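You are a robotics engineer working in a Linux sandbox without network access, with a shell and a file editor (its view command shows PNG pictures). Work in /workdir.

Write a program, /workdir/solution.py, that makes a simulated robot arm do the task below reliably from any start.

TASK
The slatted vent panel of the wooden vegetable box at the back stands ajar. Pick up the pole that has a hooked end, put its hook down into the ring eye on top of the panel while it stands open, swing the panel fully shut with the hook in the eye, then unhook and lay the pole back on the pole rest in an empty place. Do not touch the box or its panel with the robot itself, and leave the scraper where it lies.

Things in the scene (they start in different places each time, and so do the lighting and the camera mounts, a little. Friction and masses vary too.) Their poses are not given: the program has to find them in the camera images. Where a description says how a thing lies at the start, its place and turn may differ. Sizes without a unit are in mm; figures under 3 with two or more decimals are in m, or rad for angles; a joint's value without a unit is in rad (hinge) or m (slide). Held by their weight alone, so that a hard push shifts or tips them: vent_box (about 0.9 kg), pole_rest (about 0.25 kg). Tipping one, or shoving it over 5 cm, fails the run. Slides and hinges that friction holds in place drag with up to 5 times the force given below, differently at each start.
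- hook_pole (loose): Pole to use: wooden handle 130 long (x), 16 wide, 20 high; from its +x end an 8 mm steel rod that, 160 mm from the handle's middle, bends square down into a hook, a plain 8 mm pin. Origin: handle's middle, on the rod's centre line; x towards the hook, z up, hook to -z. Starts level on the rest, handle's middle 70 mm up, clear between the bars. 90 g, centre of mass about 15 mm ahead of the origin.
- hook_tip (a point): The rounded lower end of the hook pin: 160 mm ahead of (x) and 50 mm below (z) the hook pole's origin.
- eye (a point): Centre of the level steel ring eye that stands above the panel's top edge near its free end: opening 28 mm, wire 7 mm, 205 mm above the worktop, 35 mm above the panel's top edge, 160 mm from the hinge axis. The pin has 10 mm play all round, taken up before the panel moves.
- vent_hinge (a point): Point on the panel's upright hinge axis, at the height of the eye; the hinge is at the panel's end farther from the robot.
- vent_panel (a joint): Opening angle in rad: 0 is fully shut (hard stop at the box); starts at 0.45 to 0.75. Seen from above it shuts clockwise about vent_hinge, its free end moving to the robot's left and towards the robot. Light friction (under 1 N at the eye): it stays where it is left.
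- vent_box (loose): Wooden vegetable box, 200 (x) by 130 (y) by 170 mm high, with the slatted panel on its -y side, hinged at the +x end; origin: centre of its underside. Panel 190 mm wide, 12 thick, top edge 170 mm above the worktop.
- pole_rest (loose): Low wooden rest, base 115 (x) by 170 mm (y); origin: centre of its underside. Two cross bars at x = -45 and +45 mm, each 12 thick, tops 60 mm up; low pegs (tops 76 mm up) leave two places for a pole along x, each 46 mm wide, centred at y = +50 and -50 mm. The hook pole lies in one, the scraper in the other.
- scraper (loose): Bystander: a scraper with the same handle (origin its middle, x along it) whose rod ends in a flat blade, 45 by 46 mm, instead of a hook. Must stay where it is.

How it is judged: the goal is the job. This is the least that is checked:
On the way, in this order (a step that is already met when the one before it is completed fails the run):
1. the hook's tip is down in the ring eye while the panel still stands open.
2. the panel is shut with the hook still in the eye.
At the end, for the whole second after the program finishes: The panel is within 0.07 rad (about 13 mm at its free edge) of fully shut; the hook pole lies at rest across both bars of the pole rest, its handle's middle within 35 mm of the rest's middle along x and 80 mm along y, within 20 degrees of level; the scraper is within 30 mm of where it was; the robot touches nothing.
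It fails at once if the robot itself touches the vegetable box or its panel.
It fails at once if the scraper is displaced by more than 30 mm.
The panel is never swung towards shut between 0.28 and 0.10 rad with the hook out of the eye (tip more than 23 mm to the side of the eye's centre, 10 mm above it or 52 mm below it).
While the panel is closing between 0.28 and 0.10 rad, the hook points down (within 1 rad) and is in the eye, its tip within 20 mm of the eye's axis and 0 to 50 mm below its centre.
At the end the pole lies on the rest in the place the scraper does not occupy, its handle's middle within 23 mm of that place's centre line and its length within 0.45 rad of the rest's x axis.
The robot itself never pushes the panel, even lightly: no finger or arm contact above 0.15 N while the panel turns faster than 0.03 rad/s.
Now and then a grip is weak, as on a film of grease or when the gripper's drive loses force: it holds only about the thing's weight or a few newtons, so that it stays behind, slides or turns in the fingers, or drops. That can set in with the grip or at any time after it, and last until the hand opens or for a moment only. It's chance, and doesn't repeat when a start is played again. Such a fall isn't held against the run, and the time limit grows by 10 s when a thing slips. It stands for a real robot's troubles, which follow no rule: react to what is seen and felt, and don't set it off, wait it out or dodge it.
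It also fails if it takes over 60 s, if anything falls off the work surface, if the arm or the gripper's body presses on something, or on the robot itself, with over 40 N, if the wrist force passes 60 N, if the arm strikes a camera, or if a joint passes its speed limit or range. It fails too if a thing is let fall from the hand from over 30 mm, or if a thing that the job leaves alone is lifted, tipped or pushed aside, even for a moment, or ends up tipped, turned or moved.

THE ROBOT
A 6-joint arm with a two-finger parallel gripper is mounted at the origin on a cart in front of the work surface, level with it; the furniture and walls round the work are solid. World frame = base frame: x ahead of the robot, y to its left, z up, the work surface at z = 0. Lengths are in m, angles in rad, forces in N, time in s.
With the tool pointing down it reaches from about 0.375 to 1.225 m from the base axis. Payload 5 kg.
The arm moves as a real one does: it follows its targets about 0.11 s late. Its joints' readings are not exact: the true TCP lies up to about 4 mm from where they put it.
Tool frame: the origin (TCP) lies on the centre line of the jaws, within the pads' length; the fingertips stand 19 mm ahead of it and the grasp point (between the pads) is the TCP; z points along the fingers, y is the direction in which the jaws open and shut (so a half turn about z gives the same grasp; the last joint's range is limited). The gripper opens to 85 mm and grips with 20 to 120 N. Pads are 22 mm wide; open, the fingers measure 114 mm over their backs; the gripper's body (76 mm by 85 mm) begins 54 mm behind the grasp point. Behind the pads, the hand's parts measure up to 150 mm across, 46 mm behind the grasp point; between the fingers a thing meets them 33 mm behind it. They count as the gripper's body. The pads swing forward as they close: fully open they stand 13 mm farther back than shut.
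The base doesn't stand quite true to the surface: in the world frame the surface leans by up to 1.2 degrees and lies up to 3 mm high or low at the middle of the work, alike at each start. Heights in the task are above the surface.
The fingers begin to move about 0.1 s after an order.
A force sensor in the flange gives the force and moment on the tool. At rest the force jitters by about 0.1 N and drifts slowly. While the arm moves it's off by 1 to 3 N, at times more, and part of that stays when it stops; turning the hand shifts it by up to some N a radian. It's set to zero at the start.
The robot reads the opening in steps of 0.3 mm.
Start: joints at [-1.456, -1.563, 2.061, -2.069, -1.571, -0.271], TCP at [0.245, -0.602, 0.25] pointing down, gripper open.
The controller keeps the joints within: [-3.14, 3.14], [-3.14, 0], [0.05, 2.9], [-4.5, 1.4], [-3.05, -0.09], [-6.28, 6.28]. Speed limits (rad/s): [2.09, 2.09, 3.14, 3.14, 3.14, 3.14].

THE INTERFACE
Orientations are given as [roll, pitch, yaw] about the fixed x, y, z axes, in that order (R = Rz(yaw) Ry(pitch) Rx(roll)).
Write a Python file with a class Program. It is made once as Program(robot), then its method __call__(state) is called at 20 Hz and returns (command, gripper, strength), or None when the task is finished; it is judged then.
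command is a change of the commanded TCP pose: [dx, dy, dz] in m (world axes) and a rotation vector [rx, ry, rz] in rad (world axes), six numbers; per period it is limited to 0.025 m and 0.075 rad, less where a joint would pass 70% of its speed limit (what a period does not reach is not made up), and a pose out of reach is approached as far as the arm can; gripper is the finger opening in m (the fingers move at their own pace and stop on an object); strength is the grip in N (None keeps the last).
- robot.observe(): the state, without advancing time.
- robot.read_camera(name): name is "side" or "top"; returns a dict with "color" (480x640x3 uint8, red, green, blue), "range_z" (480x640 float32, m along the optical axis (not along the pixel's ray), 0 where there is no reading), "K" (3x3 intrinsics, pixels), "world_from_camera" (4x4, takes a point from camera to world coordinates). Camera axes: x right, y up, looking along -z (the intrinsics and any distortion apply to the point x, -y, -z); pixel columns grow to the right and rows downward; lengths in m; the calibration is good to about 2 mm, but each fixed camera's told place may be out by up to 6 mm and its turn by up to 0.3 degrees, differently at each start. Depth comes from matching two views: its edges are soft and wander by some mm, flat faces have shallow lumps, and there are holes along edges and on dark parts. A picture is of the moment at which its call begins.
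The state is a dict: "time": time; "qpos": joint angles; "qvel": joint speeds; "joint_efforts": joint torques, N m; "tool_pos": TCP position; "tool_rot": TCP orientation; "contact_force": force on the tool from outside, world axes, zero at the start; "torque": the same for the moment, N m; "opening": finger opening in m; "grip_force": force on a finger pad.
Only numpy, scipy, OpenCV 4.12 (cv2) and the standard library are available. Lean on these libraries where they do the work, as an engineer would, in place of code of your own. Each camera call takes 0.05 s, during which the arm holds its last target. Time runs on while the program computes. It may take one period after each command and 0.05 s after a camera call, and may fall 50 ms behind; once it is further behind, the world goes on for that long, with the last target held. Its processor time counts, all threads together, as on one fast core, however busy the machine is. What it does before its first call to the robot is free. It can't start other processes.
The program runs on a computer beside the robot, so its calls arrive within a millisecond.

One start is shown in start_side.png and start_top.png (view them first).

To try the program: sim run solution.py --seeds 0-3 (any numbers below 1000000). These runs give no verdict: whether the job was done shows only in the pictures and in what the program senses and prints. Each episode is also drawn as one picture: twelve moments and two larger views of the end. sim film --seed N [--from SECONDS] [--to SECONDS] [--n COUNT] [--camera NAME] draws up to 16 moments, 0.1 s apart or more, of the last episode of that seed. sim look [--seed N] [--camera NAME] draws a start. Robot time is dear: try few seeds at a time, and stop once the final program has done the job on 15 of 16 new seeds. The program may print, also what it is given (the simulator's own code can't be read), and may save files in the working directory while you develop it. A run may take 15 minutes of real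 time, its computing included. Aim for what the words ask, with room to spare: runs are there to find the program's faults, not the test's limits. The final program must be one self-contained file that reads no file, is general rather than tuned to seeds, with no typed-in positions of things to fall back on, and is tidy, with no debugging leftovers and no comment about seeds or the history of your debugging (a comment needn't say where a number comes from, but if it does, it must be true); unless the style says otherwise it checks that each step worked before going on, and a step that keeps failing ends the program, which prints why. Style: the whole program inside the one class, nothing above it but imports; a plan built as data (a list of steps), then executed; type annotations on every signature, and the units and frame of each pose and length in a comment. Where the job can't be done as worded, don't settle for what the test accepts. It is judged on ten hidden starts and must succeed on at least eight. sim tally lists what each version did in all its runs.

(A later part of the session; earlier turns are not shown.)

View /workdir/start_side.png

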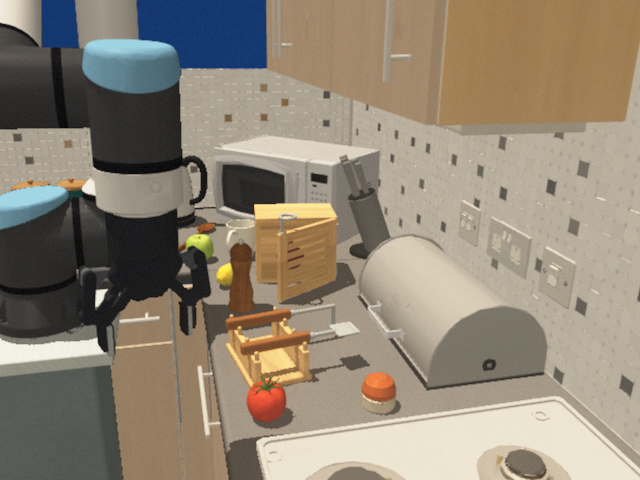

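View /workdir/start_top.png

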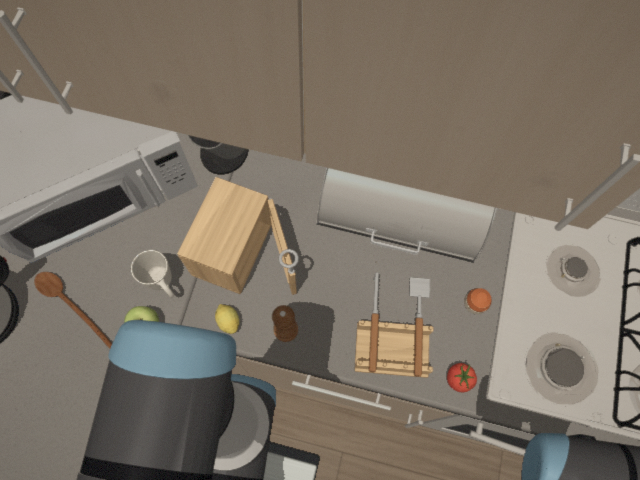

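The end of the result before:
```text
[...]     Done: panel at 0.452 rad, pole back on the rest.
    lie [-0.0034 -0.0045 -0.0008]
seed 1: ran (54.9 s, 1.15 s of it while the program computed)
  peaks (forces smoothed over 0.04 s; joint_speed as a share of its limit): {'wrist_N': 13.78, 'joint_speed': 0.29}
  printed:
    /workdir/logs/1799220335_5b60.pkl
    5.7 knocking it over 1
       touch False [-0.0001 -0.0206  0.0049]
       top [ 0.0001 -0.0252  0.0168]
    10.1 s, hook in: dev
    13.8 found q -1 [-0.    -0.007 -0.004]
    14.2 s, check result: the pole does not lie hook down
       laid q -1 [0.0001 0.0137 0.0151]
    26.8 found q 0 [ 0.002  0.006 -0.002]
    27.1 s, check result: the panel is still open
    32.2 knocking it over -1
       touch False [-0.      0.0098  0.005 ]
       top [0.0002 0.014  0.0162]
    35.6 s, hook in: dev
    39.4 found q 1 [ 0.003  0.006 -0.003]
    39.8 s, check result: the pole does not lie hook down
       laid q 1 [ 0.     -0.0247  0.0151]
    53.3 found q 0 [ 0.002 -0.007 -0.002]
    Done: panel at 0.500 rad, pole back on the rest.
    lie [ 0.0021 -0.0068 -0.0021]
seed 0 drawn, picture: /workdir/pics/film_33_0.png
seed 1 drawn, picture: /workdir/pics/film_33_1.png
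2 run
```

```bash
cd /workdir; cat > fr.py <<'E'
from rl import *
np.set_printoptions(suppress=True,precision=3)
for f in sorted(glob.glob('/workdir/logs/*.pkl'))[-int(sys.argv[1]):]:
    L=read(f); S=[e[1] for e in L if e[0]=='state']; N=[(e[1],float(e[2].split()[-1])) for e in L if e[0]=='note' and 'angle' in e[2]]
    k=[i for i,(t,a) in enumerate(N) if .29<a<.35]
    if not k: continue
    k=k[0]; tz=lambda a,b:np.array([s['torque'][2] for s in S if a<=s['time']<=b])
    z=tz(N[k-1][0]-.3,N[k-1][0]).mean()
    B=[e[-1][0] for e in L if e[0]=='fit' and len(e[4])==1 and abs(e[4][0][0][0,2]-.17)<1e-6]
    print(f[-19:-4],'drag N %.2f peak %.2f'%(-(np.median(tz(N[k][0]+.4,N[k+1][0]-.3))-z)/.145,-(tz(N[k][0],N[k+2][0]).min()-z)/.145),'box moved mm',(B[-1]-B[0])[:2,3]*1e3,round(B[-1][1,0]-B[0][1,0],3),'final',N[-1][1])
E
python3 fr.py 40
```

```text
1799219170_4cef drag N 0.40 peak 0.45 box moved mm [0.024 0.753] 0.003 final 0.006
1799219170_6d1c drag N 0.33 peak 0.45 box moved mm [-0.139  1.235] 0.004 final 0.008
1799219170_d4a0 drag N 0.81 peak 1.04 box moved mm [-0.202  0.874] -0.003 final 0.012
1799219170_ec63 drag N 1.02 peak 1.14 box moved mm [0.045 0.78 ] 0.005 final 0.006
1799219262_b1ba drag N 0.79 peak 0.85 box moved mm [0.109 0.32 ] 0.003 final 0.005
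1799219265_8bb4 drag N 0.90 peak 0.98 box moved mm [0.072 1.025] 0.007 final 0.01
1799219266_10d9 drag N 0.72 peak 0.92 box moved mm [0.011 0.068] 0.008 final -0.002
1799219266_cfd5 drag N 0.70 peak 0.74 box moved mm [0.3   0.832] 0.004 final 0.005
1799219572_f6e3 drag N 0.80 peak 0.89 box moved mm [0. 0.] 0.0 final 0.005
```

```bash
cd /workdir; cat > solution.py <<'E'
import itertools
from dataclasses import dataclass, replace
from typing import Any, Callable, Generator, Iterator, Optional, Sequence

import cv2
import numpy as np
from scipy.optimize import differential_evolution, least_squares
from scipy.spatial.transform import Rotation


class Program:
    """Shuts the vent panel with the hook pole and lays the pole back on its rest.

    Lengths are in m, angles in rad, forces in N, times in s. A pose is a 4x4 matrix.
    Unless a comment names another frame, poses and points are in the surface frame: the
    world frame leant so that the worktop is z = 0. The hand frame is the tool frame turned
    half round its x axis, so that its z points up when the fingers point down. The pole,
    box and rest frames are those of the task.
    """

    class Failed(Exception):
        """A step did not have the effect it should have."""

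    @dataclass
    class Step:
        name: str
        action: Callable[[], Iterator[np.ndarray]]  # yields one command per period
        needed: Optional[Callable[[], bool]]  # the step is skipped when this says no
        fallback: str  # the step to go on from when this one fails

    @dataclass
    class View:
        camera: np.ndarray  # the camera's centre, m
        projection: np.ndarray  # 3x4, surface frame to pixels
        features: np.ndarray  # per pixel: warmth (0 on the worktop), brightness (1 on it)
        points: np.ndarray  # per pixel: the point seen, m, NaN without a reading

    @dataclass
    class Solid:
        corners: np.ndarray  # of a convex body, m, in its owner's frame
        radius: float  # the body is grown by this all round, m
        contrast: tuple  # weights of its outline's step in warmth, brightness, |brightness|

    PERIOD = 0.05  # s
    TRIES = 4  # failures of one step that end the program

    # The robot.
    FLIP = np.diag([1.0, -1.0, -1.0, 1.0])  # hand frame <-> tool frame
    GENTLE, FIRM, HARDEST = 20.0, 80.0, 120.0  # grips, N
    JAWS_OPEN = 0.050  # m
    PAD_GIVE = 0.001  # of both pads under a firm grip, m
    FORCE_NOISE = 3.0  # the wrist sensor's error while the arm moves, N
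    MIN_REACH = 0.375  # of the hand from the base axis, m
    # The open hand as columns that reach up from a height: half x, half y, height, m, hand frame.
    HAND_COLUMNS = ((0.019, 0.045, -0.022), (0.028, 0.075, 0.040), (0.045, 0.050, 0.050), (0.065, 0.065, 0.150))

    # The things.
    TIP = np.array([0.160, 0.0, -0.050])  # hook tip, m, pole frame
    BALANCE = 0.015  # centre of mass, m along the pole frame's x
    HANDLE_SECTION = (0.016, 0.020)  # width and height, m
    BOX_HEIGHT = 0.170  # m above the worktop
    HINGE = np.array([0.096, -0.072, 0.205])  # hinge axis at the eye's height, m, box frame
    EYE_ARM = 0.160  # hinge axis to eye, m
    PLACES = ((0.0, 0.050, 0.070), (0.0, -0.050, 0.070))  # of a handle's middle, m, rest frame

    # The way the job is done.
    BAR_GAP = 0.018  # how far along the rest's x from its middle the fingers clear the bars, m
    APPROACH_HEIGHT = 0.240  # of the empty hand, m above the worktop; the fingers clear the eye
    TRAVEL_HEIGHT = 0.290  # of the hand with the pole, m above the worktop; the tip clears the eye
    HOOK_DEPTH = 0.020  # tip below the eye's centre when hooked, m
    LEAD = 0.009  # of the pushing pin ahead of the eye's centre, m
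    MAX_TILT = 0.12  # of the pole in the fingers, before it is gripped anew, rad
    SHUT = 0.012  # panel angle at which pushing ends, rad
    # Panel angle, rad, and load limit, N, of each push. The last ones feel for the stop.
    SWING_STAGES = ((0.32, 12.0), (0.05, 12.0), (-0.010, 1.5), (-0.010, 3.0), (-0.010, 6.0))

    def __init__(self, robot: Any) -> None:
        self.robot = robot
        self.state = robot.observe()
        self.surface = np.eye(4)  # the surface frame in the world frame
        self.shift = {"top": np.zeros(3), "side": np.zeros(3)}  # camera corrections, m
        self.white: dict[str, np.ndarray] = {}  # the worktop's colour in each camera
        self.first_warmth = np.zeros(0)  # the top picture at the start
        self.obstacles = np.empty((0, 3))  # points seen while the arm was parked, m
        self.box = np.eye(4)  # pose of the box
        self.eye = np.zeros(3)  # centre of the ring, m
        self.rest = np.eye(4)  # pose of the rest
        self.place = np.eye(4)  # pose of the pole lying in the middle of its place
        self.pole = np.eye(4)  # pose of the pole when last seen, without its roll
        self.quarters = 0  # the pole's roll in quarter turns; +1: hook to its left
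        self.held = np.eye(4)  # pose of the pole in the hand frame, without its roll
        self.target = np.eye(4)  # commanded hand pose
        self.opening = self.JAWS_OPEN  # commanded, m
        self.strength = self.FIRM  # commanded, N
        self.holding = False
        self.grip_sound = False  # the pads have kept their force since the grasp
        self.hooked = False
        self.shut = False

        # Shapes, m, in the frames of the eye, the box, the rest and the pole.
        steel, wood, lid = (-8.0, 0.0, 2.0), (4.0, 0.0, 0.0), (2.5, 2.5, 0.0)
        turn = np.linspace(0, 2 * np.pi, 17)
        circle = 0.0175 * np.c_[np.cos(turn), np.sin(turn), np.zeros_like(turn)]
        self.ring_model = [self.Solid(circle[i:i + 2], 0.0035, steel) for i in range(len(turn) - 1)]
        self.lid_model = [self.Solid(self.cuboid((0, 0, self.BOX_HEIGHT), (0.200, 0.130, 0)), 0, lid)]
        self.rest_model = [self.Solid(self.cuboid((0, 0, 0.005), (0.115, 0.170, 0.010)), 0, wood)]
        self.handle_model = [self.Solid(self.cuboid((0, 0, 0), (0.126, 0.012, 0.016)), 0.002, wood)]
        self.rod_model = [self.Solid(np.array([[0.070, 0, 0], [0.160, 0, 0]]), 0.004, steel)]
        self.blade_model = [self.Solid(self.cuboid((0.142, 0, 0), (0.045, 0.046, 0)), 0, steel)]
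        pin = self.Solid(np.array([[0.160, 0, 0], [0.160, 0, -0.048]]), 0.004, steel)
        self.pole_model = [*self.handle_model, *self.rod_model, pin]

        # After a slip the plan runs on to its end, which puts the pole back, and then starts over.
        self.plan = [
            self.Step("survey", self.survey, None, fallback="survey"),
            self.Step("pick up", self.pick_up, None, fallback="lay down"),
            self.Step("hook in", self.hook_in, self.can_work_panel, fallback="unhook"),
            self.Step("swing shut", self.swing_shut, self.can_work_panel, fallback="unhook"),
            self.Step("unhook", self.unhook, self.in_eye, fallback="unhook"),
            self.Step("lay down", self.lay_down, self.in_hand, fallback="lay down"),
            self.Step("let go", self.let_go, None, fallback="let go"),
            self.Step("find pole", self.find_pole, None, fallback="find pole"),
            self.Step("check result", self.check_result, None, fallback="pick up"),
        ]
        self.commands = self.execute()

    def __call__(self, state: dict) -> Optional[tuple[np.ndarray, float, float]]:
        self.state = state
        command = next(self.commands, None)
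        return None if command is None else (command, self.opening, self.strength)

    def execute(self) -> Iterator[np.ndarray]:
        """Works through the plan, going on from a step's fallback when it fails."""
        names = [step.name for step in self.plan]
        failures = dict.fromkeys(names, 0)
        index = 0
        while index < len(self.plan):
            step = self.plan[index]
            index += 1
            try:
                if step.needed is None or step.needed():
                    yield from step.action()
            except self.Failed as why:
                failures[step.name] += 1
                print(f"{self.state['time']:.1f} s, {step.name}: {why}")
                if failures[step.name] >= self.TRIES:
                    print(f"Giving up: '{step.name}' keeps failing: {why}.")
                    return
                index = names.index(step.fallback)
        along, across = 1000 * self.lie()[:2, 3]
        print(f"Done: panel at {self.panel_angle():.3f} rad, "
              f"pole {along:.0f} mm along and {across:.0f} mm across from the middle of its place.")

    def require(self, condition: bool, complaint: str) -> None:
        if not condition:
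            raise self.Failed(complaint)

    def can_work_panel(self) -> bool:
        return not self.shut and self.quarters == 0 and self.tilt() < self.MAX_TILT

    def in_eye(self) -> bool:
        return self.hooked and self.holding

    def in_hand(self) -> bool:
        return self.holding

    # ---------------------------------------------------------------- steps

    def survey(self) -> Iterator[np.ndarray]:
        """Finds the worktop, the box, the eye, the rest and the hook pole."""
        yield from self.wait(self.PERIOD)
        self.find_worktop()
        self.target = self.hand()
        top = self.look("top")
        self.first_warmth = top.features[..., 0]
        self.find_box(top)
        self.find_eye(top, (0.45, 0.60, 0.75))
        self.align_side_camera()
        self.find_rest(top)
        places = [self.rest @ self.pose(place) for place in self.PLACES]
        tools = [self.fit([top], self.pole_model, place, (0.025, 0.015, 0, 0, 0, 0.12)) for place in places]
        blades = [self.blade_score(top, tool) for tool, _ in tools]
        hook = int(np.argmin(blades))
        self.require(np.ptp(blades) > 0.25 and tools[hook][1] > 0.4, "cannot tell the hook pole from the scraper")
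        self.place, self.pole = places[hook], tools[hook][0]

    def pick_up(self) -> Iterator[np.ndarray]:
        """Grips the handle and lifts it a little, to see whether it comes along."""
        from_place = self.in_place()
        grasp = self.grasp_in_place() if from_place else self.grasp_astray()
        self.held = expected = np.linalg.inv(grasp) @ self.pole
        yield from self.move_freely(self.raised(grasp, self.APPROACH_HEIGHT - grasp[2, 3]))
        yield from self.move_freely(self.raised(grasp, 0.030))
        self.require((yield from self.move(grasp, 0.05, limit=6.0)), "the fingers met something")
        yield from self.work_jaws(0.0)
        misfits = np.abs(self.state["opening"] + self.PAD_GIVE - np.array(self.HANDLE_SECTION))
        self.require(misfits.min() < 0.0025, "the handle is not square between the pads")
        self.quarters = int(np.argmin(misfits))  # the sign is left for the side camera to tell
        self.holding = self.grip_sound = True
        self.require((yield from self.move(self.raised(grasp, 0.040), 0.10, limit=15.0)), "the pole is caught")
        if from_place:
            yield from self.sight_pole(from_top=False)
            slid = np.linalg.norm((self.held - expected)[:3, 3])
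            self.require(slid < 0.011 and self.tilt() < self.MAX_TILT, "the pole slides in the fingers")

    def hook_in(self) -> Iterator[np.ndarray]:
        """Lines the tip up over the eye by sight and lowers it in."""
        yaw = self.hooking_yaw()
        yield from self.travel(self.hand_for_tip(self.eye + (0, 0, 0.030), yaw))
        for _ in range(5):
            yield from self.sight_hook_and_eye()
            self.require(self.tilt() < self.MAX_TILT, "the pole has turned in the fingers")
            if np.hypot(*self.tip_offset()[:2]) < 0.003 and self.tip_offset()[2] < 0.020:
                break
            yield from self.move(self.hand_for_tip(self.eye + (0, 0, 0.014), yaw), 0.10, limit=4.0)
        else:
            raise self.Failed("the tip does not line up with the eye")
        self.hooked = True
        down = self.hand_for_tip(self.eye - (0, 0, self.HOOK_DEPTH), yaw)
        self.require((yield from self.move(down, 0.05, limit=2.5)), "the hook met something")
        yield from self.check_hooked()

    def swing_shut(self) -> Iterator[np.ndarray]:
        """Leads the pin round the hinge, in stages, until the eye is seen at the stop."""
        for goal, limit in self.SWING_STAGES:
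            if self.panel_angle() > max(goal, 0) + self.SHUT:
                yield from self.swing_to(goal, limit)
                yield from self.check_hooked()
        self.require(self.panel_angle() < 2 * self.SHUT, "the panel does not shut")
        self.shut = True

    def unhook(self) -> Iterator[np.ndarray]:
        """Centres the pin in the eye and lifts it straight out."""
        if not self.shut or not self.grip_sound:  # the last look is out of date
            yield from self.sight_hook_and_eye()
        centring = -self.tip_offset() * (1, 1, 0)
        if np.linalg.norm(centring) < 0.020:
            yield from self.move(self.pose(centring) @ self.target, 0.05, limit=12.0)
        clear = self.raised(self.target, max(0.035 - self.tip_offset()[2], 0))
        free = yield from self.move(clear, 0.10, limit=6.0)
        yield from self.sight_hook_and_eye()
        self.require(free and self.tip_offset()[2] > 0.015, "the hook has not come out of the eye")
        self.hooked = False

    def lay_down(self) -> Iterator[np.ndarray]:
        """Carries the pole to its place and lowers it until the rest is felt."""
        away = np.linalg.inv(self.hand_for_place()) @ self.target  # the hand, from where it has to go
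        if np.hypot(*away[:2, 3]) > 0.030 or abs(self.yaw(away)) > 0.35:
            yield from self.travel(self.raised(self.hand_for_place(), 0.070))
        yield from self.sight_pole(from_top=False)
        if self.tilt() > self.MAX_TILT:  # a gentle grip lets the bars turn the pole level
            self.strength, self.grip_sound = self.GENTLE, False
            yield from self.move(self.raised(self.hand_for_place(), 0.004), 0.04, limit=12.0)
            yield from self.sight_pole(from_top=False)
        down = self.hand_for_place()
        if (yield from self.move(self.raised(down, 0.006), 0.10, limit=4.0)):
            if self.quarters:
                yield from self.perch_on_pegs()
                return
            yield from self.move(self.raised(down, -0.005), 0.012, limit=1.0)
        if self.hand()[2, 3] > down[2, 3] + 0.010:
            yield from self.sight_pole(from_top=False)
            if self.pole[2, 3] > self.place[2, 3] + 0.010:
                yield from self.move(self.raised(self.target, 0.020), 0.10, limit=12.0)
                raise self.Failed("the pole stopped above the bars")

    def let_go(self) -> Iterator[np.ndarray]:
        """Opens the hand and parks it to the right of the rest, out of the cameras' way."""
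        self.holding = self.grip_sound = self.hooked = False
        yield from self.work_jaws(self.JAWS_OPEN)
        self.require(self.state["opening"] > self.JAWS_OPEN - 0.015, "the hand does not open")
        self.strength = self.FIRM
        yield from self.travel(self.rest @ self.pose((0, -0.280, self.TRAVEL_HEIGHT)))
        yield from self.wait(0.2)
        self.target = self.hand()

    def find_pole(self) -> Iterator[np.ndarray]:
        """Finds the pole, in its place or wherever it has fallen, and which way up it lies."""
        yield from self.wait(self.PERIOD)
        top, side = self.look("top"), self.look("side")
        rest, _ = self.fit([top], self.rest_model, self.rest, (0.020, 0.020, 0, 0, 0, 0.15))
        self.rest, self.place = rest, rest @ np.linalg.inv(self.rest) @ self.place
        self.obstacles = top.points[np.isfinite(top.points[..., 2])]
        fits = []
        for guess in self.handle_guesses(top):
            fits.append(self.fit_lying_pole(top, side, guess))
            if fits[-1][1] > 0.55:
                break
        pole, score = self.best(fits)
        self.require(score > 0.45, "the pole is not lying anywhere in sight")
        self.quarters = round(Rotation.from_matrix(pole[:3, :3]).as_euler("xyz")[0] / (np.pi / 2))
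        self.pole = self.without_roll(pole)

    def check_result(self) -> Iterator[np.ndarray]:
        """Checks the panel and the pole with the arm out of the way."""
        yield from self.wait(self.PERIOD)
        top = self.look("top")
        self.box, _ = self.fit([top], self.lid_model, self.box, (0.020, 0.020, 0, 0, 0, 0.15))
        self.find_eye(top, np.arange(0, 1.0, 0.15))
        self.shut = self.panel_angle() < 3 * self.SHUT
        self.require(self.quarters == 0, "the pole does not lie hook down")
        self.require(self.in_place(), "the pole is out of its place")
        self.require(self.shut, "the panel is still open")

    # ---------------------------------------------------------------- the pole and its rest

    def lie(self) -> np.ndarray:
        """The pole's pose, when last seen, in the frame of its place."""
        return np.linalg.inv(self.place) @ self.pole

    def in_place(self) -> bool:
        """Whether the pole, when last seen, lay level on the bars between its pegs."""
        lie = self.lie()
        near = np.all(np.abs(lie[:3, 3]) < (0.025, 0.018, 0.008))  # m, frame of the place
        return bool(near and abs(self.yaw(lie)) < 0.35 and abs(self.pitch(lie)) < 0.1)

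    def tilt(self) -> float:
        """How far the pole has turned in the fingers, rad."""
        return abs(self.pitch(self.held))

    def grasp_in_place(self) -> np.ndarray:
        """The hand pose on the handle as near the balance point as the bars allow."""
        ahead = self.lie()[0, 3]  # m, along the rest's x
        along = np.clip(self.BALANCE, -self.BAR_GAP - ahead, self.BAR_GAP - ahead)  # m, pole frame
        return self.pose(self.apply(self.pole, (along, 0, -0.005)), self.yaw(self.pole))

    def grasp_astray(self) -> np.ndarray:
        """A hand pose on the handle of a fallen pole at which the hand clears all round it."""
        self.require(abs(self.quarters) < 2, "the pole lies upside down")
        self.require(abs(self.pitch(self.pole)) < 0.5, "the pole leans too steeply to be gripped")
        # The bars' top edges, m, rest frame: the depth picture shows them too low.
        bars = [(x, y, 0.060) for x in (-0.051, -0.039, 0.039, 0.051) for y in np.linspace(-0.085, 0.085, 171)]
        # High points beside the rest are the parked arm; those beyond it are the cupboards.
        x, _, z = self.obstacles.T
        standing = (z > 0.012) & ((z < self.APPROACH_HEIGHT) | (x > self.rest[0, 3] + 0.120))
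        points = np.vstack([self.obstacles[standing], self.apply(self.rest, bars)])
        for along in (0.015, 0.005, 0.025, -0.005, 0.035, -0.015, -0.025, -0.035):  # m, pole frame
            x, y, z = self.apply(self.pole, (along, 0, -0.002))
            grasp = self.pose((x, y, max(z, 0.023)), self.yaw(self.pole))  # fingertips above the worktop
            local = self.apply(np.linalg.inv(grasp), points)  # m, hand frame
            local = local[(np.abs(local[:, 1]) > 0.020) | (local[:, 2] > 0.040)]  # all but the pole
            hits = sum(np.sum((np.abs(local[:, :2]) < column[:2]).all(axis=1) & (local[:, 2] > column[2]))
                       for column in self.HAND_COLUMNS)
            if hits < 8 and np.hypot(x, y) > self.MIN_REACH:
                return grasp
        raise self.Failed("there is no room for the hand round the fallen pole")

    def hand_for_place(self) -> np.ndarray:
        """The upright hand pose at which the pole, once level, lies in its place."""
        along, _, above = np.linalg.inv(self.held)[:3, 3]  # the grasp point, m, pole frame
        return self.place @ self.pose((np.clip(along, -self.BAR_GAP, self.BAR_GAP), 0, above))

    def perch_on_pegs(self) -> Iterator[np.ndarray]:
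        """Sets a pole held on its side with its back edge on the pegs: let go, it rolls hook down.

        Starts just above the bars and finds the pegs by touch. Offsets are in m, hand frame.
        """
        back = -self.quarters  # the way along y, away from the hook
        yield from self.move(self.target @ self.pose((0, back * 0.004, -0.002)), 0.05, limit=1.0)
        missed = yield from self.move(self.target @ self.pose((0, back * 0.021, 0)), 0.012, limit=0.6)
        if missed:
            yield from self.move(self.raised(self.target, 0.030), 0.10, limit=12.0)
            raise self.Failed("the pegs are not to be felt")
        touching = self.target
        for offset in ((0, -back * 0.002, 0.017), (0, back * 0.006, 0.017)):
            yield from self.move(touching @ self.pose(offset), 0.08, limit=6.0)
        yield from self.move(touching @ self.pose((0, back * 0.006, 0.005)), 0.015, limit=1.0)

    # ---------------------------------------------------------------- the hook and the eye

    def eye_pose(self, angle: float) -> np.ndarray:
        """The eye's pose at a panel angle, rad; its x points at the hinge."""
        return self.box @ self.pose(self.HINGE, angle) @ self.pose((-self.EYE_ARM, 0, 0))

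    def angle_about_hinge(self, point: np.ndarray) -> float:
        """The panel angle, rad, at which the panel points at `point`, m."""
        arm = self.HINGE - self.apply(np.linalg.inv(self.box), point)  # m, box frame
        return float(np.arctan2(arm[1], arm[0]))

    def panel_angle(self) -> float:
        return self.angle_about_hinge(self.eye)

    def tip_offset(self) -> np.ndarray:
        """From the eye's centre to the hook's tip, m."""
        return self.apply(self.hand() @ self.held, self.TIP) - self.eye

    def hand_for_tip(self, tip: np.ndarray, yaw: float) -> np.ndarray:
        """The upright hand pose with heading `yaw`, rad, that puts the hook's tip at `tip`, m."""
        return self.pose(tip - self.apply(self.pose((0, 0, 0), yaw) @ self.held, self.TIP), yaw)

    def hooking_yaw(self) -> float:
        """A heading, rad, that keeps the whole swing in reach and the wrist out of the top camera's way."""
        eyes = [self.eye_pose(angle)[:3, 3] for angle in np.linspace(self.panel_angle(), -0.06, 4)]
        for yaw in np.arange(-0.2, -1.2, -0.05):
            if min(np.hypot(*self.hand_for_tip(eye, yaw)[:2, 3]) for eye in eyes) > self.MIN_REACH + 0.015:
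                return float(yaw)
        raise self.Failed("the eye is out of reach")

    def swing_to(self, goal: float, limit: float) -> Iterator[np.ndarray]:
        """Moves the pin along the eye's arc far enough to bring the panel to `goal`, rad."""
        yaw = self.yaw(self.target)
        tip = self.apply(self.target @ self.held, self.TIP)
        hinge = self.apply(self.box, self.HINGE)
        arm = self.eye - hinge - (0, 0, self.HOOK_DEPTH)  # from the hinge to a tip centred in the eye, m
        ahead = self.panel_angle() - self.angle_about_hinge(tip)  # of the pin, rad
        pushing = ahead * self.EYE_ARM > 0.006
        sweep = goal - self.panel_angle() - (0 if pushing else self.LEAD / self.EYE_ARM - ahead)  # rad

        def on_arc(share: float) -> np.ndarray:
            return hinge + self.apply(self.pose((0, 0, 0), share * sweep - ahead), arm)

        def path(share: float) -> np.ndarray:
            return self.hand_for_tip(on_arc(share) + (1 - share) * (tip - on_arc(0)), yaw)

        speed = 0.04  # mean, m/s
        yield from self.follow(path, max(0.7, abs(sweep) * self.EYE_ARM / speed), limit)

    def check_hooked(self) -> Iterator[np.ndarray]:
        yield from self.sight_hook_and_eye()
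        offset = self.tip_offset()
        self.require(np.hypot(*offset[:2]) < 0.016 and -0.040 < offset[2] < -0.008, "the tip is not down in the eye")
        self.require(self.tilt() < self.MAX_TILT, "the pole has turned in the fingers")

    # ---------------------------------------------------------------- motion

    def hand(self) -> np.ndarray:
        """The measured hand pose."""
        roll, pitch, yaw = self.state["tool_rot"]
        return np.linalg.inv(self.surface) @ self.pose(self.state["tool_pos"], yaw, pitch, roll) @ self.FLIP

    def command(self, target: np.ndarray) -> np.ndarray:
        """Makes `target` the commanded hand pose; returns the change in world axes, m and rad."""
        old, new = self.surface @ self.target, self.surface @ target
        self.target = target
        return np.r_[new[:3, 3] - old[:3, 3], Rotation.from_matrix(new[:3, :3] @ old[:3, :3].T).as_rotvec()]

    def wait(self, seconds: float) -> Iterator[np.ndarray]:
        for _ in range(round(seconds / self.PERIOD)):
            yield np.zeros(6)

    def work_jaws(self, opening: float) -> Iterator[np.ndarray]:
        """Orders an opening, m, and waits until the fingers stand still."""
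        self.opening = opening
        yield from self.wait(0.3)
        for _ in range(12):
            before = self.state["opening"]
            yield from self.wait(0.1)
            if abs(self.state["opening"] - before) < 0.0005:
                return

    def check_grip(self) -> None:
        """Fails if the jaws have lost the pole, or their force."""
        if self.holding and self.state["opening"] < 0.7 * self.HANDLE_SECTION[0]:
            self.holding = self.grip_sound = False
            raise self.Failed("the pole has slipped out of the hand")
        if self.grip_sound and self.state["grip_force"] < self.strength / 2:
            self.strength, self.grip_sound = self.HARDEST, False
            raise self.Failed("the grip has gone weak")

    def follow(self, path: Callable[[float], np.ndarray], seconds: float,
               limit: float) -> Generator[np.ndarray, None, bool]:
        """Eases the hand through the poses path(0..1); stops, with False, if the load changes by `limit`, N.

        The load is the force beyond the sensor's error, or the moment over the pole's length.
        """
        count = max(4, int(np.ceil(seconds / self.PERIOD)))
        shares = 0.5 - 0.5 * np.cos(np.pi * np.arange(1, count + 1) / count)
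        shares = np.r_[shares, 1, 1]  # the arm follows two periods late
        force, torque = np.array(self.state["contact_force"]), np.array(self.state["torque"])
        for share, stride in zip(shares, np.diff(shares, append=1)):
            yield self.command(path(share))
            try:
                self.check_grip()
            except self.Failed:  # brake gently: a jolt would shake a loose pole out
                for braking in share + stride * np.cumsum((0.8, 0.6, 0.4, 0.2)):
                    yield self.command(path(min(braking, 1)))
                raise
            by_force = np.linalg.norm(self.state["contact_force"] - force) - self.FORCE_NOISE
            by_torque = np.linalg.norm(self.state["torque"] - torque) / self.TIP[0]
            if max(by_force, by_torque) > limit:
                yield self.command(self.hand())
                yield from self.wait(0.2)
                return False
        return True

    def move(self, goal: np.ndarray, speed: float, limit: float) -> Generator[np.ndarray, None, bool]:
        """Moves the hand straight to the pose `goal` at up to `speed`, m/s; see follow."""
        start = self.target
        shift = goal[:3, 3] - start[:3, 3]
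        turn = Rotation.from_matrix(goal[:3, :3] @ start[:3, :3].T).as_rotvec()

        def path(share: float) -> np.ndarray:
            pose = self.pose(start[:3, 3] + share * shift)
            pose[:3, :3] = Rotation.from_rotvec(share * turn).as_matrix() @ start[:3, :3]
            return pose

        distance = np.linalg.norm(shift)
        turn_rate = 1.1  # rad/s
        acceleration = 0.5 if self.holding and not self.grip_sound else 1.0  # m/s^2
        times = (distance / speed, np.linalg.norm(turn) / turn_rate, np.sqrt(2 * distance / acceleration))
        return (yield from self.follow(path, np.pi / 2 * max(times), limit))

    def move_freely(self, goal: np.ndarray) -> Iterator[np.ndarray]:
        self.require((yield from self.move(goal, 0.38, limit=25.0)), "the way is blocked")

    def travel(self, goal: np.ndarray) -> Iterator[np.ndarray]:
        """Takes the hand up, across above everything on the worktop, and down to the pose `goal`."""
        height = self.TRAVEL_HEIGHT + (self.TIP[0] * np.sin(self.tilt()) if self.holding else 0)
        if self.target[2, 3] < height - 0.010:
            yield from self.move_freely(self.raised(self.target, height - self.target[2, 3]))
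        if goal[2, 3] < height - 0.010:
            yield from self.move_freely(self.raised(goal, height - goal[2, 3]))
        yield from self.move_freely(goal)

    # ---------------------------------------------------------------- finding things

    def find_worktop(self) -> None:
        """Measures the worktop's colour in both cameras and its lean in the top one."""
        for name in ("side", "top"):
            shot = self.robot.read_camera(name)
            points, colour = self.cloud(shot)[::3, ::3], shot["color"][::3, ::3] + 4.0  # m, world frame
            low = (np.abs(points[..., 2]) < 0.025) & (np.hypot(points[..., 0], points[..., 1]) < 0.9)
            self.white[name] = np.median(colour[low], axis=0).astype(np.float32)
        bare = points[low & (np.abs(np.log(colour / self.white["top"])).max(axis=2) < 0.15)]
        middle = np.r_[np.median(bare[:, :2], axis=0), 0.0]
        design = np.c_[(bare - middle)[:, :2], np.ones(len(bare))]

        def misfit(plane: np.ndarray) -> np.ndarray:
            return design @ plane - bare[:, 2]

        slope_x, slope_y, height = least_squares(misfit, np.zeros(3), loss="cauchy", f_scale=0.004).x
        self.surface = self.pose(middle, pitch=-slope_x, roll=slope_y) @ self.pose(-middle)
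        # The worktop's height in the world is known better than the camera's.
        self.shift["top"] = np.array([0, 0, -height])

    def align_side_camera(self) -> None:
        """Shifts the side camera so that it sees the eye where the top camera does."""
        seen, score = self.fit([self.look("side")], self.ring_model, self.pose(self.eye), (0.025, 0, 0.025, 0, 0, 0))
        self.require(score > 0.5, "the side camera does not show the eye")
        self.shift["side"] += self.eye - seen[:3, 3]

    def find_box(self, top: View) -> None:
        warmth, height = top.features[..., 0], top.points[..., 2]
        lid = ((np.abs(height - self.BOX_HEIGHT) < 0.014) & (warmth > 0.08)).astype(np.uint8)
        lid = cv2.morphologyEx(lid, cv2.MORPH_CLOSE, np.ones((3, 3)))
        guess = self.find_rectangle(top, lid, self.BOX_HEIGHT, (0.200, 0.130))
        self.box, score = self.fit([top], self.lid_model, guess, (0.020, 0.020, 0, 0, 0, 0.15))
        self.require(score > 0.4, "the box is not in sight")

    def find_rest(self, top: View) -> None:
        guess = self.find_rectangle(top, top.features[..., 0] > 0.1, 0.010, (0.115, 0.170))
        self.rest, score = self.fit([top], self.rest_model, guess, (0.020, 0.020, 0, 0, 0, 0.10))
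        self.require(score > 0.3, "the rest is not in sight")

    def find_eye(self, top: View, angles: Sequence[float]) -> None:
        """Searches for the ring along its arc, round each of the panel angles given, rad."""
        span = (0.007, 0.018, 0, 0, 0, 0)
        ring, score = self.best([self.fit([top], self.ring_model, self.eye_pose(angle), span) for angle in angles])
        self.require(score > 0.5, "the eye is not in sight")
        self.eye = ring[:3, 3]

    def find_rectangle(self, top: View, mask: np.ndarray, height: float, size: tuple[float, float]) -> np.ndarray:
        """The pose on the worktop, x away from the robot, under the patch most like `size` at `height`, m."""
        mask = cv2.morphologyEx(mask.astype(np.uint8), cv2.MORPH_OPEN, np.ones((13, 13)))
        fits = []
        for contour in cv2.findContours(mask, cv2.RETR_EXTERNAL, cv2.CHAIN_APPROX_SIMPLE)[0]:
            centre, sides, degrees = cv2.minAreaRect(self.unproject(top, contour, height))
            for turn, measured in ((0, sides), (90, sides[::-1])):
                yaw = np.radians((degrees + turn + 90) % 180 - 90)
                fits.append((self.pose((*centre, 0), yaw), -np.abs(np.subtract(measured, size)).sum()))
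        self.require(bool(fits), "nothing wooden is in sight")
        return self.best(fits)[0]

    def blade_score(self, top: View, tool: np.ndarray) -> float:
        """How well a scraper's blade fits at the end of the tool with this pose."""
        return self.fit([top], self.blade_model, tool, (0.008, 0.003, 0, 0, 0, 0))[1]

    def handle_guesses(self, top: View) -> Iterator[np.ndarray]:
        """The pole's place, then level poses where a brown bar of the handle's size has newly appeared."""
        yield self.place
        warmth = np.clip(top.features[..., 0], 0, 0.7)
        bands = np.zeros((3, 61, 61), np.float32)  # the bar and its two flanks, in pixels
        for band, rows in zip(bands, (slice(28, 33), slice(20, 24), slice(37, 41))):
            band[rows, 5:56] = 1
        angles = np.arange(0.0, 180.0, 10.0)  # degrees, in the picture
        responses = []
        for angle in angles:
            kernels = [cv2.warpAffine(band, cv2.getRotationMatrix2D((30, 30), -angle, 1), (61, 61)) for band in bands]
            bar, left, right = (cv2.filter2D(warmth, -1, kernel / kernel.sum()) for kernel in kernels)
            responses.append((bar - np.maximum(left, right)) * (bar > 0.45))
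        height = cv2.dilate(np.nan_to_num(top.points[..., 2], nan=-1.0), np.ones((5, 5)))  # m
        response = np.max(responses, axis=0) * ((self.first_warmth < 0.45) & (height > 0) & (height < 0.2))
        for _ in range(3):
            _, peak, _, (column, row) = cv2.minMaxLoc(response)
            if peak < 0.05:
                return
            angle = np.radians(angles[np.argmax([each[row, column] for each in responses])])
            ends = np.array([(column + k * np.cos(angle), row + k * np.sin(angle)) for k in (-20, 20)])  # pixels
            level = height[row, column] - 0.005
            back, front = self.unproject(top, ends[None], level)[0]
            yield self.pose((*(back + front) / 2, level), np.arctan2(*(front - back)[::-1]))
            cv2.polylines(response, [ends.astype(np.int32)], False, 0, 13)

    def fit_lying_pole(self, top: View, side: View, guess: np.ndarray) -> tuple[np.ndarray, float]:
        """Fits the handle, then tries the rod at both ends and the hook on all sides.

        A thing with a blade, or without a steel rod, scores 0.
        """
        views = [top, side]
        handle, _ = self.fit(views, self.handle_model, guess, (0.030, 0.015, 0.025, 0, 0.45, 0.25))
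        ways = [handle @ self.pose((0, 0, 0), yaw, roll=k * np.pi / 2) for yaw in (0, np.pi) for k in range(4)]
        way, _ = self.best([self.fit(views, self.pole_model, way, (0, 0, 0, 0.7, 0, 0)) for way in ways])
        pole, score = self.fit(views, self.pole_model, way, (0.008, 0.004, 0.004, 0.2, 0.06, 0.06))
        _, rod = self.fit([top], self.rod_model, pole, (0, 0.001, 0, 0, 0, 0))
        return pole, score * (rod > 0.4 and self.blade_score(top, self.without_roll(pole)) < 0.45)

    def fit_held_pole(self, views: list[View], quarters: int) -> tuple[np.ndarray, float]:
        """Fits the pole, rolled by so many quarter turns, near where the hand last held it."""
        turned = self.pose((0, 0, 0), roll=quarters * np.pi / 2)
        model = [replace(solid, corners=self.apply(turned, solid.corners)) for solid in self.pole_model]
        sideways = len(views) > 1  # the side camera alone cannot tell
        span = (0.015, 0.015 * sideways, 0.012, 0, 0.15, 0.04 * sideways)
        fits = [self.fit(views, model, self.hand() @ self.held, span)]
        if fits[0][1] < 0.55:  # it may have slid or turned a long way
            rough, _ = self.fit(views[:1], model, self.hand() @ self.held, (0.045, 0, 0.030, 0, 0.9, 0))
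            fits.append(self.fit(views, model, rough, span))
        return self.best(fits)

    def sight_pole(self, from_top: bool) -> Generator[np.ndarray, None, View]:
        """Measures how the pole sits in the hand; returns the last view taken.

        Over the rest the arm hides the pole from the top camera; there it is taken to lie
        midway between the jaws and the side camera gives the remainder.
        """
        yield from self.wait(0.1)
        self.check_grip()
        views = [self.look(name) for name in (("side", "top") if from_top else ("side",))]
        if not from_top:
            self.held = self.pose(self.held[:3, 3] * (1, 0, 1), pitch=self.pitch(self.held))
        ways = sorted({self.quarters, -self.quarters})
        poles, scores = zip(*(self.fit_held_pole(views, quarters) for quarters in ways))
        best = int(np.argmax(scores))
        self.require(scores[best] > 0.4, "the pole is not to be seen in the hand")
        self.pole, self.quarters = poles[best], ways[best]
        self.held = np.linalg.inv(self.hand()) @ self.pole
        return views[-1]

    def sight_hook_and_eye(self) -> Iterator[np.ndarray]:
        """Measures the pole in the hand and the eye in one picture, so that the camera's error cancels."""
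        top = yield from self.sight_pole(from_top=True)
        box, _ = self.fit([top], self.lid_model, self.box, (0.010, 0.010, 0, 0, 0, 0.06))
        if np.linalg.norm((box - self.box)[:2, 3]) > 0.003:  # dragged along with the panel
            self.box = box
        self.find_eye(top, (self.panel_angle(), self.angle_about_hinge(self.apply(self.pole, self.TIP))))

    # ---------------------------------------------------------------- pictures

    def cloud(self, shot: dict) -> np.ndarray:
        """The point seen in each pixel, m, world frame."""
        depth, k = np.where(shot["range_z"] > 0, shot["range_z"], np.nan), shot["K"]
        rows, columns = np.indices(depth.shape)
        local = np.dstack([(columns - k[0, 2]) / k[0, 0] * depth, (k[1, 2] - rows) / k[1, 1] * depth, -depth])
        return self.apply(shot["world_from_camera"], local)

    def look(self, name: str) -> View:
        """Takes a picture. Warmth, log(red / blue), tells steel from wood in light and shade alike."""
        shot = self.robot.read_camera(name)
        from_world = self.pose(self.shift[name]) @ np.linalg.inv(self.surface)
        camera = from_world @ shot["world_from_camera"]
        colour = cv2.GaussianBlur(shot["color"].astype(np.float32) + 4, (3, 3), 0.6) / self.white[name]
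        features = np.dstack([np.log(colour[..., 0] / colour[..., 2]), colour.mean(axis=2)])
        projection = shot["K"] @ np.diag([1, -1, -1]) @ np.linalg.inv(camera)[:3]
        return self.View(camera[:3, 3], projection, features, self.apply(from_world, self.cloud(shot)))

    def pixels(self, view: View, points: np.ndarray) -> np.ndarray:
        """Column and row at which the points, m, appear."""
        image = self.apply(view.projection, points)
        return (image[..., :2] / image[..., 2:]).astype(np.float32)

    def unproject(self, view: View, pixels: np.ndarray, height: float) -> np.ndarray:
        """x and y, m, of what is seen in these pixels, if it lies at `height`, m."""
        plane = np.c_[view.projection[:, :2], view.projection[:, 2:] @ (height, 1)]
        return cv2.perspectiveTransform(pixels.astype(np.float32), np.linalg.inv(plane))

    def outline(self, view: View, model: list[Solid], pose: np.ndarray) -> tuple[np.ndarray, np.ndarray, np.ndarray]:
        """Points just inside and just outside the model's unhidden outline, m, model frame, and their weights."""
        spacing, margin = 0.004, 0.0025  # m
        camera = self.apply(np.linalg.inv(pose), view.camera)
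        inner, outer, weights = [], [], []
        for solid in model:
            flat = self.pixels(view, self.apply(pose, solid.corners))
            hull = solid.corners[cv2.convexHull(flat, returnPoints=False).ravel()]
            for start, end in zip(hull, np.roll(hull, -1, axis=0)):
                normal = np.cross(end - start, (start - camera) / np.linalg.norm(start - camera))
                count = round(np.linalg.norm(normal) / spacing)
                if count:
                    normal /= np.linalg.norm(normal)
                    edge = start + np.outer((np.arange(count) + 0.5) / count, end - start) + solid.radius * normal
                    inner.append(edge - margin * normal)
                    outer.append(edge + margin * normal)
                    weights.append(np.tile(solid.contrast, (count, 1)))
        inner, outer, weights = np.vstack(inner), np.vstack(outer), np.vstack(weights)
        placed = self.apply(pose, inner)
        seen = cv2.remap(view.points, self.pixels(view, placed)[None], None, cv2.INTER_NEAREST)[0]
        hidden = np.linalg.norm(placed - view.camera, axis=1) - np.linalg.norm(seen - view.camera, axis=1) > 0.080
        shown = ~hidden | (hidden.mean() > 0.85)  # a few points alone would fit anything
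        return inner[shown], outer[shown], weights[shown]

    def fit(self, views: list[View], model: list[Solid], guess: np.ndarray,
            span: Sequence[float]) -> tuple[np.ndarray, float]:
        """The pose near `guess` at which the model's outline best meets the pictures, and a score up to 1.

        `span` bounds the search: x, y, z, m, and roll, pitch, yaw, rad, in the frame of `guess`.
        """
        outlines = [self.outline(view, model, guess) for view in views]
        free = np.flatnonzero(span)

        def poses(values: np.ndarray) -> tuple[np.ndarray, np.ndarray]:
            change = np.zeros((values.size // len(free), 6))
            change[:, free] = values.T
            turns = guess[:3, :3] @ Rotation.from_euler("xyz", change[:, 3:]).as_matrix()
            return turns, self.apply(guess, change[:, :3])

        def cost(values: np.ndarray) -> np.ndarray:
            turns, places = poses(values)
            scores = []
            for view, (inner, outer, weights) in zip(views, outlines):
                inside, outside = (
                    cv2.remap(view.features, self.pixels(view, points @ turns.transpose(0, 2, 1) + places[:, None]),
                              None, cv2.INTER_LINEAR, borderMode=cv2.BORDER_REPLICATE)
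                    for points in (inner, outer))
                warmer, brighter = np.moveaxis(inside - outside, -1, 0)
                contrast = warmer * weights[:, 0] + brighter * weights[:, 1] + np.abs(brighter) * weights[:, 2]
                scores.append(np.tanh(contrast))
            return -np.hstack(scores).mean(axis=1)

        result = differential_evolution(
            cost, [(-span[i], span[i]) for i in free], x0=np.zeros(len(free)), popsize=20, maxiter=50, tol=0.002,
            recombination=0.9, rng=0, polish=False, vectorized=True, updating="deferred")
        turns, places = poses(result.x)
        found = self.pose(places[0])
        found[:3, :3] = turns[0]
        return found, float(-result.fun)

    # ---------------------------------------------------------------- geometry

    @staticmethod
    def best(fits: Sequence[tuple[np.ndarray, float]]) -> tuple[np.ndarray, float]:
        return fits[int(np.argmax([score for _, score in fits]))]

    @staticmethod
    def cuboid(centre: Sequence[float], size: Sequence[float]) -> np.ndarray:
        return np.array(centre) + np.array(list(itertools.product((-0.5, 0.5), repeat=3))) * size

    @staticmethod
    def pose(position: Sequence[float], yaw: float = 0.0, pitch: float = 0.0, roll: float = 0.0) -> np.ndarray:
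        matrix = np.eye(4)
        matrix[:3, :3] = Rotation.from_euler("xyz", [roll, pitch, yaw]).as_matrix()
        matrix[:3, 3] = position
        return matrix

    @staticmethod
    def apply(matrix: np.ndarray, points: Any) -> np.ndarray:
        return np.asarray(points) @ matrix[:3, :3].T + matrix[:3, 3]

    @staticmethod
    def yaw(pose: np.ndarray) -> float:
        return float(np.arctan2(pose[1, 0], pose[0, 0]))

    @staticmethod
    def pitch(pose: np.ndarray) -> float:
        return float(-np.arcsin(pose[2, 0]))

    def without_roll(self, pose: np.ndarray) -> np.ndarray:
        return self.pose(pose[:3, 3], self.yaw(pose), self.pitch(pose))

    def raised(self, pose: np.ndarray, height: float) -> np.ndarray:
        return self.pose((0, 0, height)) @ pose
E
awk 'length>120' solution.py; wc -l solution.py; sed -i 's/def sight_pole(self,\*a)/def sight_pole(self,*a,**k)/; s/super().sight_pole(\*a)/super().sight_pole(*a,**k)/' logwrap.txt
OMP_NUM_THREADS=1 python3 t3.py;  OMP_NUM_THREADS=1 python3 t4.py 1799219840_c7b2 1799219794_683e 1799219708_b1be 1799219573_3be4| grep -v '^     '
(cat solution.py logwrap.txt dropwrap.txt; echo "DROP_WHEN='self.target[2,3]>0.28';LOOK_ONLY=False") > dev.py; sim run dev.py --seeds 12-15
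```

```text
778 solution.py
[0.75, 0.94, 0.66, 0.31, 0.79, 0.61, 0.54, 0.69, 0.74, 0.04] 0.4534073107163734 [0.003 0.001] 0.48
[0.74, 0.88, 0.88, 0.12, 0.87, 0.64, 0.67, 0.53, 0.09, 0.72] 0.5008243619688554 [-0.006 -0.   ] 0.47
[0.83, 0.78, 0.95, 0.29, 0.78, 0.63, 0.52, 0.65, 0.68, 0.08] 0.5831722208375112 [-0.003  0.001] 0.46
[0.78, 0.8, 0.6, 0.18, 0.79, 0.58, 0.54, 0.69, 0.66, 0.05] 0.4667283405935399 [0.001 0.001] 0.42
[0.67, 0.17, 0.84, 0.84, 0.83, 0.5, 0.58, 0.73, 0.72, 0.05] 0.7094621647920373 [-0.001  0.001] 0.45
[0.66, 0.26, 0.89, 0.89, 0.82, 0.45, 0.72, 0.57, 0.12, 0.81] 0.6488942930190865 [0.001 0.   ] 0.37
[0.68, 0.22, 0.63, 0.87, 0.81, 0.51, 0.7, 0.51, 0.05, 0.83] 0.7327049276408759 [0.008 0.001] 0.38
[0.79, 0.82, 0.8, 0.13, 0.81, 0.63, 0.56, 0.68, 0.73, 0.07] 0.47931937414593956 [-0.002  0.   ] 0.4
1799219840_c7b2 q -1 [-0.04   0.146 -0.034] yaw -0.24 slope 0.41 False t 2.41
1799219840_c7b2 FAILED there is no room for the hand round the fallen pole t 2.69
1799219794_683e q 0 [-0.028  0.039 -0.042] yaw -0.88 slope 0.31 False t 1.98
   grasp [-0.033  0.     0.005]
1799219708_b1be q -1 [ 0.005  0.013 -0.003] yaw 0.15 slope 0.00 True t 0.33
1799219573_3be4 q 0 [-0.07   0.665 -0.051] yaw -1.81 slope -0.10 False t 2.05
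   grasp [0.004 0.    0.005]
seed 12: ran (36.21 s, 1.26 s of it while the program computed)
  peaks (forces smoothed over 0.04 s; joint_speed as a share of its limit): {'wrist_N': 12.97, 'joint_speed': 0.4}
  printed:
    /workdir/logs/1799220748_90c4.pkl
    drop 6.53 [ 0.462 -0.231  0.245]
    6.9 s, hook in: the grip has gone weak
    7.0 s, lay down: the pole has slipped out of the hand
    9.4 s, check result: the panel is still open
    Done: panel at 0.012 rad, pole -2 mm along and -0 mm across from the middle of its place.
    lie [-0.0019 -0.0003  0.0014]
seed 13: ran (20.83 s, 6.53 s of it while the program computed)
  peaks (forces smoothed over 0.04 s; joint_speed as a share of its limit): {'wrist_N': 5.91, 'joint_speed': 0.29}
  printed:
    /workdir/logs/1799220748_76c3.pkl
    drop 6.73 [ 0.434 -0.175  0.257]
    7.1 s, hook in: the grip has gone weak
    7.2 s, lay down: the pole has slipped out of the hand
    10.8 s, check result: the pole does not lie hook down
    10.8 s, pick up: there is no room for the hand round the fallen pole
    13.7 s, check result: the pole does not lie hook down
    13.7 s, pick up: there is no room for the hand round the fallen pole
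    16.5 s, check result: the pole does not lie hook down
    16.5 s, pick up: there is no room for the hand round the fallen pole
    19.4 s, check result: the pole does not lie hook down
    Giving up: 'check result' keeps failing: the pole does not lie hook down.
    lie [-0.0031  0.0281 -0.0375]
seed 14: stopped at 45.28 s: the program stopped with an error, or used up its computing time (45.28 s, 1.52 s of it while the program computed)
  peaks (forces smoothed over 0.04 s; joint_speed as a share of its limit): {'wrist_N': 17.43, 'joint_speed': 0.38}
  printed:
    Traceback (most recent call last):
      File "/workdir/dev.py", line 821, in __call__
        r=super().__call__(state)
      File "/workdir/dev.py", line 812, in __call__
        _pk.dump(('state',state,r,self.target),self._log)
        ~~~~~~~~^^^^^^^^^^^^^^^^^^^^^^^^^^^^^^^^^^^^^^^^^
    OSError: [Errno 27] File too large
    /workdir/logs/1799220748_ef1d.pkl
    drop 6.42 [ 0.466 -0.245  0.246]
    6.8 s, hook in: the grip has gone weak
    6.9 s, lay down: the pole has slipped out of the hand
    9.6 s, check result: the panel is still open
    14.2 s, pick up: the grip has gone weak
    20.1 s, check result: the panel is still open
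    Traceback (most recent call last):
      File "/workdir/dev.py", line 809, in __call__
        try: r=super().__call__(state)
               ~~~~~~~~~~~~~~~~^^^^^^^
      File "/workdir/dev.py", line 129, in __call__
        command = next(self.commands, None)
      File "/workdir/dev.py", line 142, in execute
        yield from step.action()
      File "/workdir/dev.py", line 297, in check_result
        top = self.look("top")
      File "/workdir/dev.py", line 667, in look
        shot = self.robot.read_camera(name)
      File "/workdir/dev.py", line 787, in read_camera
        st=s.r.observe(); f=s.r.read_camera(n); _pk.dump(('shot',n,st,f),s.log); return f
                                                ~~~~~~~~^^^^^^^^^^^^^^^^^^^^^^^
    OSError: [Errno 27] File too large
seed 15: stopped at 48.31 s: the program stopped with an error, or used up its computing time (48.31 s, 1.71 s of it while the program computed)
  peaks (forces smoothed over 0.04 s; joint_speed as a share of its limit): {'wrist_N': 14.67, 'joint_speed': 0.33}
  printed:
    Traceback (most recent call last):
      File "/workdir/dev.py", line 821, in __call__
        r=super().__call__(state)
      File "/workdir/dev.py", line 812, in __call__
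        _pk.dump(('state',state,r,self.target),self._log)
        ~~~~~~~~^^^^^^^^^^^^^^^^^^^^^^^^^^^^^^^^^^^^^^^^^
    OSError: [Errno 27] File too large
    /workdir/logs/1799220748_a1e5.pkl
    drop 6.29 [ 0.428 -0.321  0.244]
    6.6 s, hook in: the grip has gone weak
    6.7 s, lay down: the pole has slipped out of the hand
    9.2 s, check result: the pole does not lie hook down
    20.5 s, swing shut: the tip is not down in the eye
    30.8 s, check result: the pole does not lie hook down
    34.9 s, pick up: the grip has gone weak
    40.5 s, check result: the pole does not lie hook down
    Traceback (most recent call last):
      File "/workdir/dev.py", line 809, in __call__
        try: r=super().__call__(state)
               ~~~~~~~~~~~~~~~~^^^^^^^
      File "/workdir/dev.py", line 129, in __call__
        command = next(self.commands, None)
      File "/workdir/dev.py", line 142, in execute
        yield from step.action()
      File "/workdir/dev.py", line 211, in hook_in
        yield from self.sight_hook_and_eye()
      File "/workdir/dev.py", line 650, in sight_hook_and_eye
        top = yield from self.sight_pole(from_top=True)
              ^^^^^^^^^^^^^^^^^^^^^^^^^^^^^^^^^^^^^^^^^
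      File "/workdir/dev.py", line 803, in sight_pole
        r=yield from super().sight_pole(*a,**k)
          ^^^^^^^^^^^^^^^^^^^^^^^^^^^^^^^^^^^^^
      File "/workdir/dev.py", line 637, in sight_pole
        views = [self.look(name) for name in (("side", "top") if from_top else ("side",))]
                 ~~~~~~~~~^^^^^^
      File "/workdir/dev.py", line 667, in look
        shot = self.robot.read_camera(name)
      File "/workdir/dev.py", line 787, in read_camera
        st=s.r.observe(); f=s.r.read_camera(n); _pk.dump(('shot',n,st,f),s.log); return f
                                                ~~~~~~~~^^^^^^^^^^^^^^^^^^^^^^^
    OSError: [Errno 27] File too large
seed 12 drawn, picture: /workdir/pics/film_37_12.png
seed 13 drawn, picture: /workdir/pics/film_37_13.png
seed 14 drawn, picture: /workdir/pics/film_37_14.png
seed 15 drawn, picture: /workdir/pics/film_37_15.png
4 run
```

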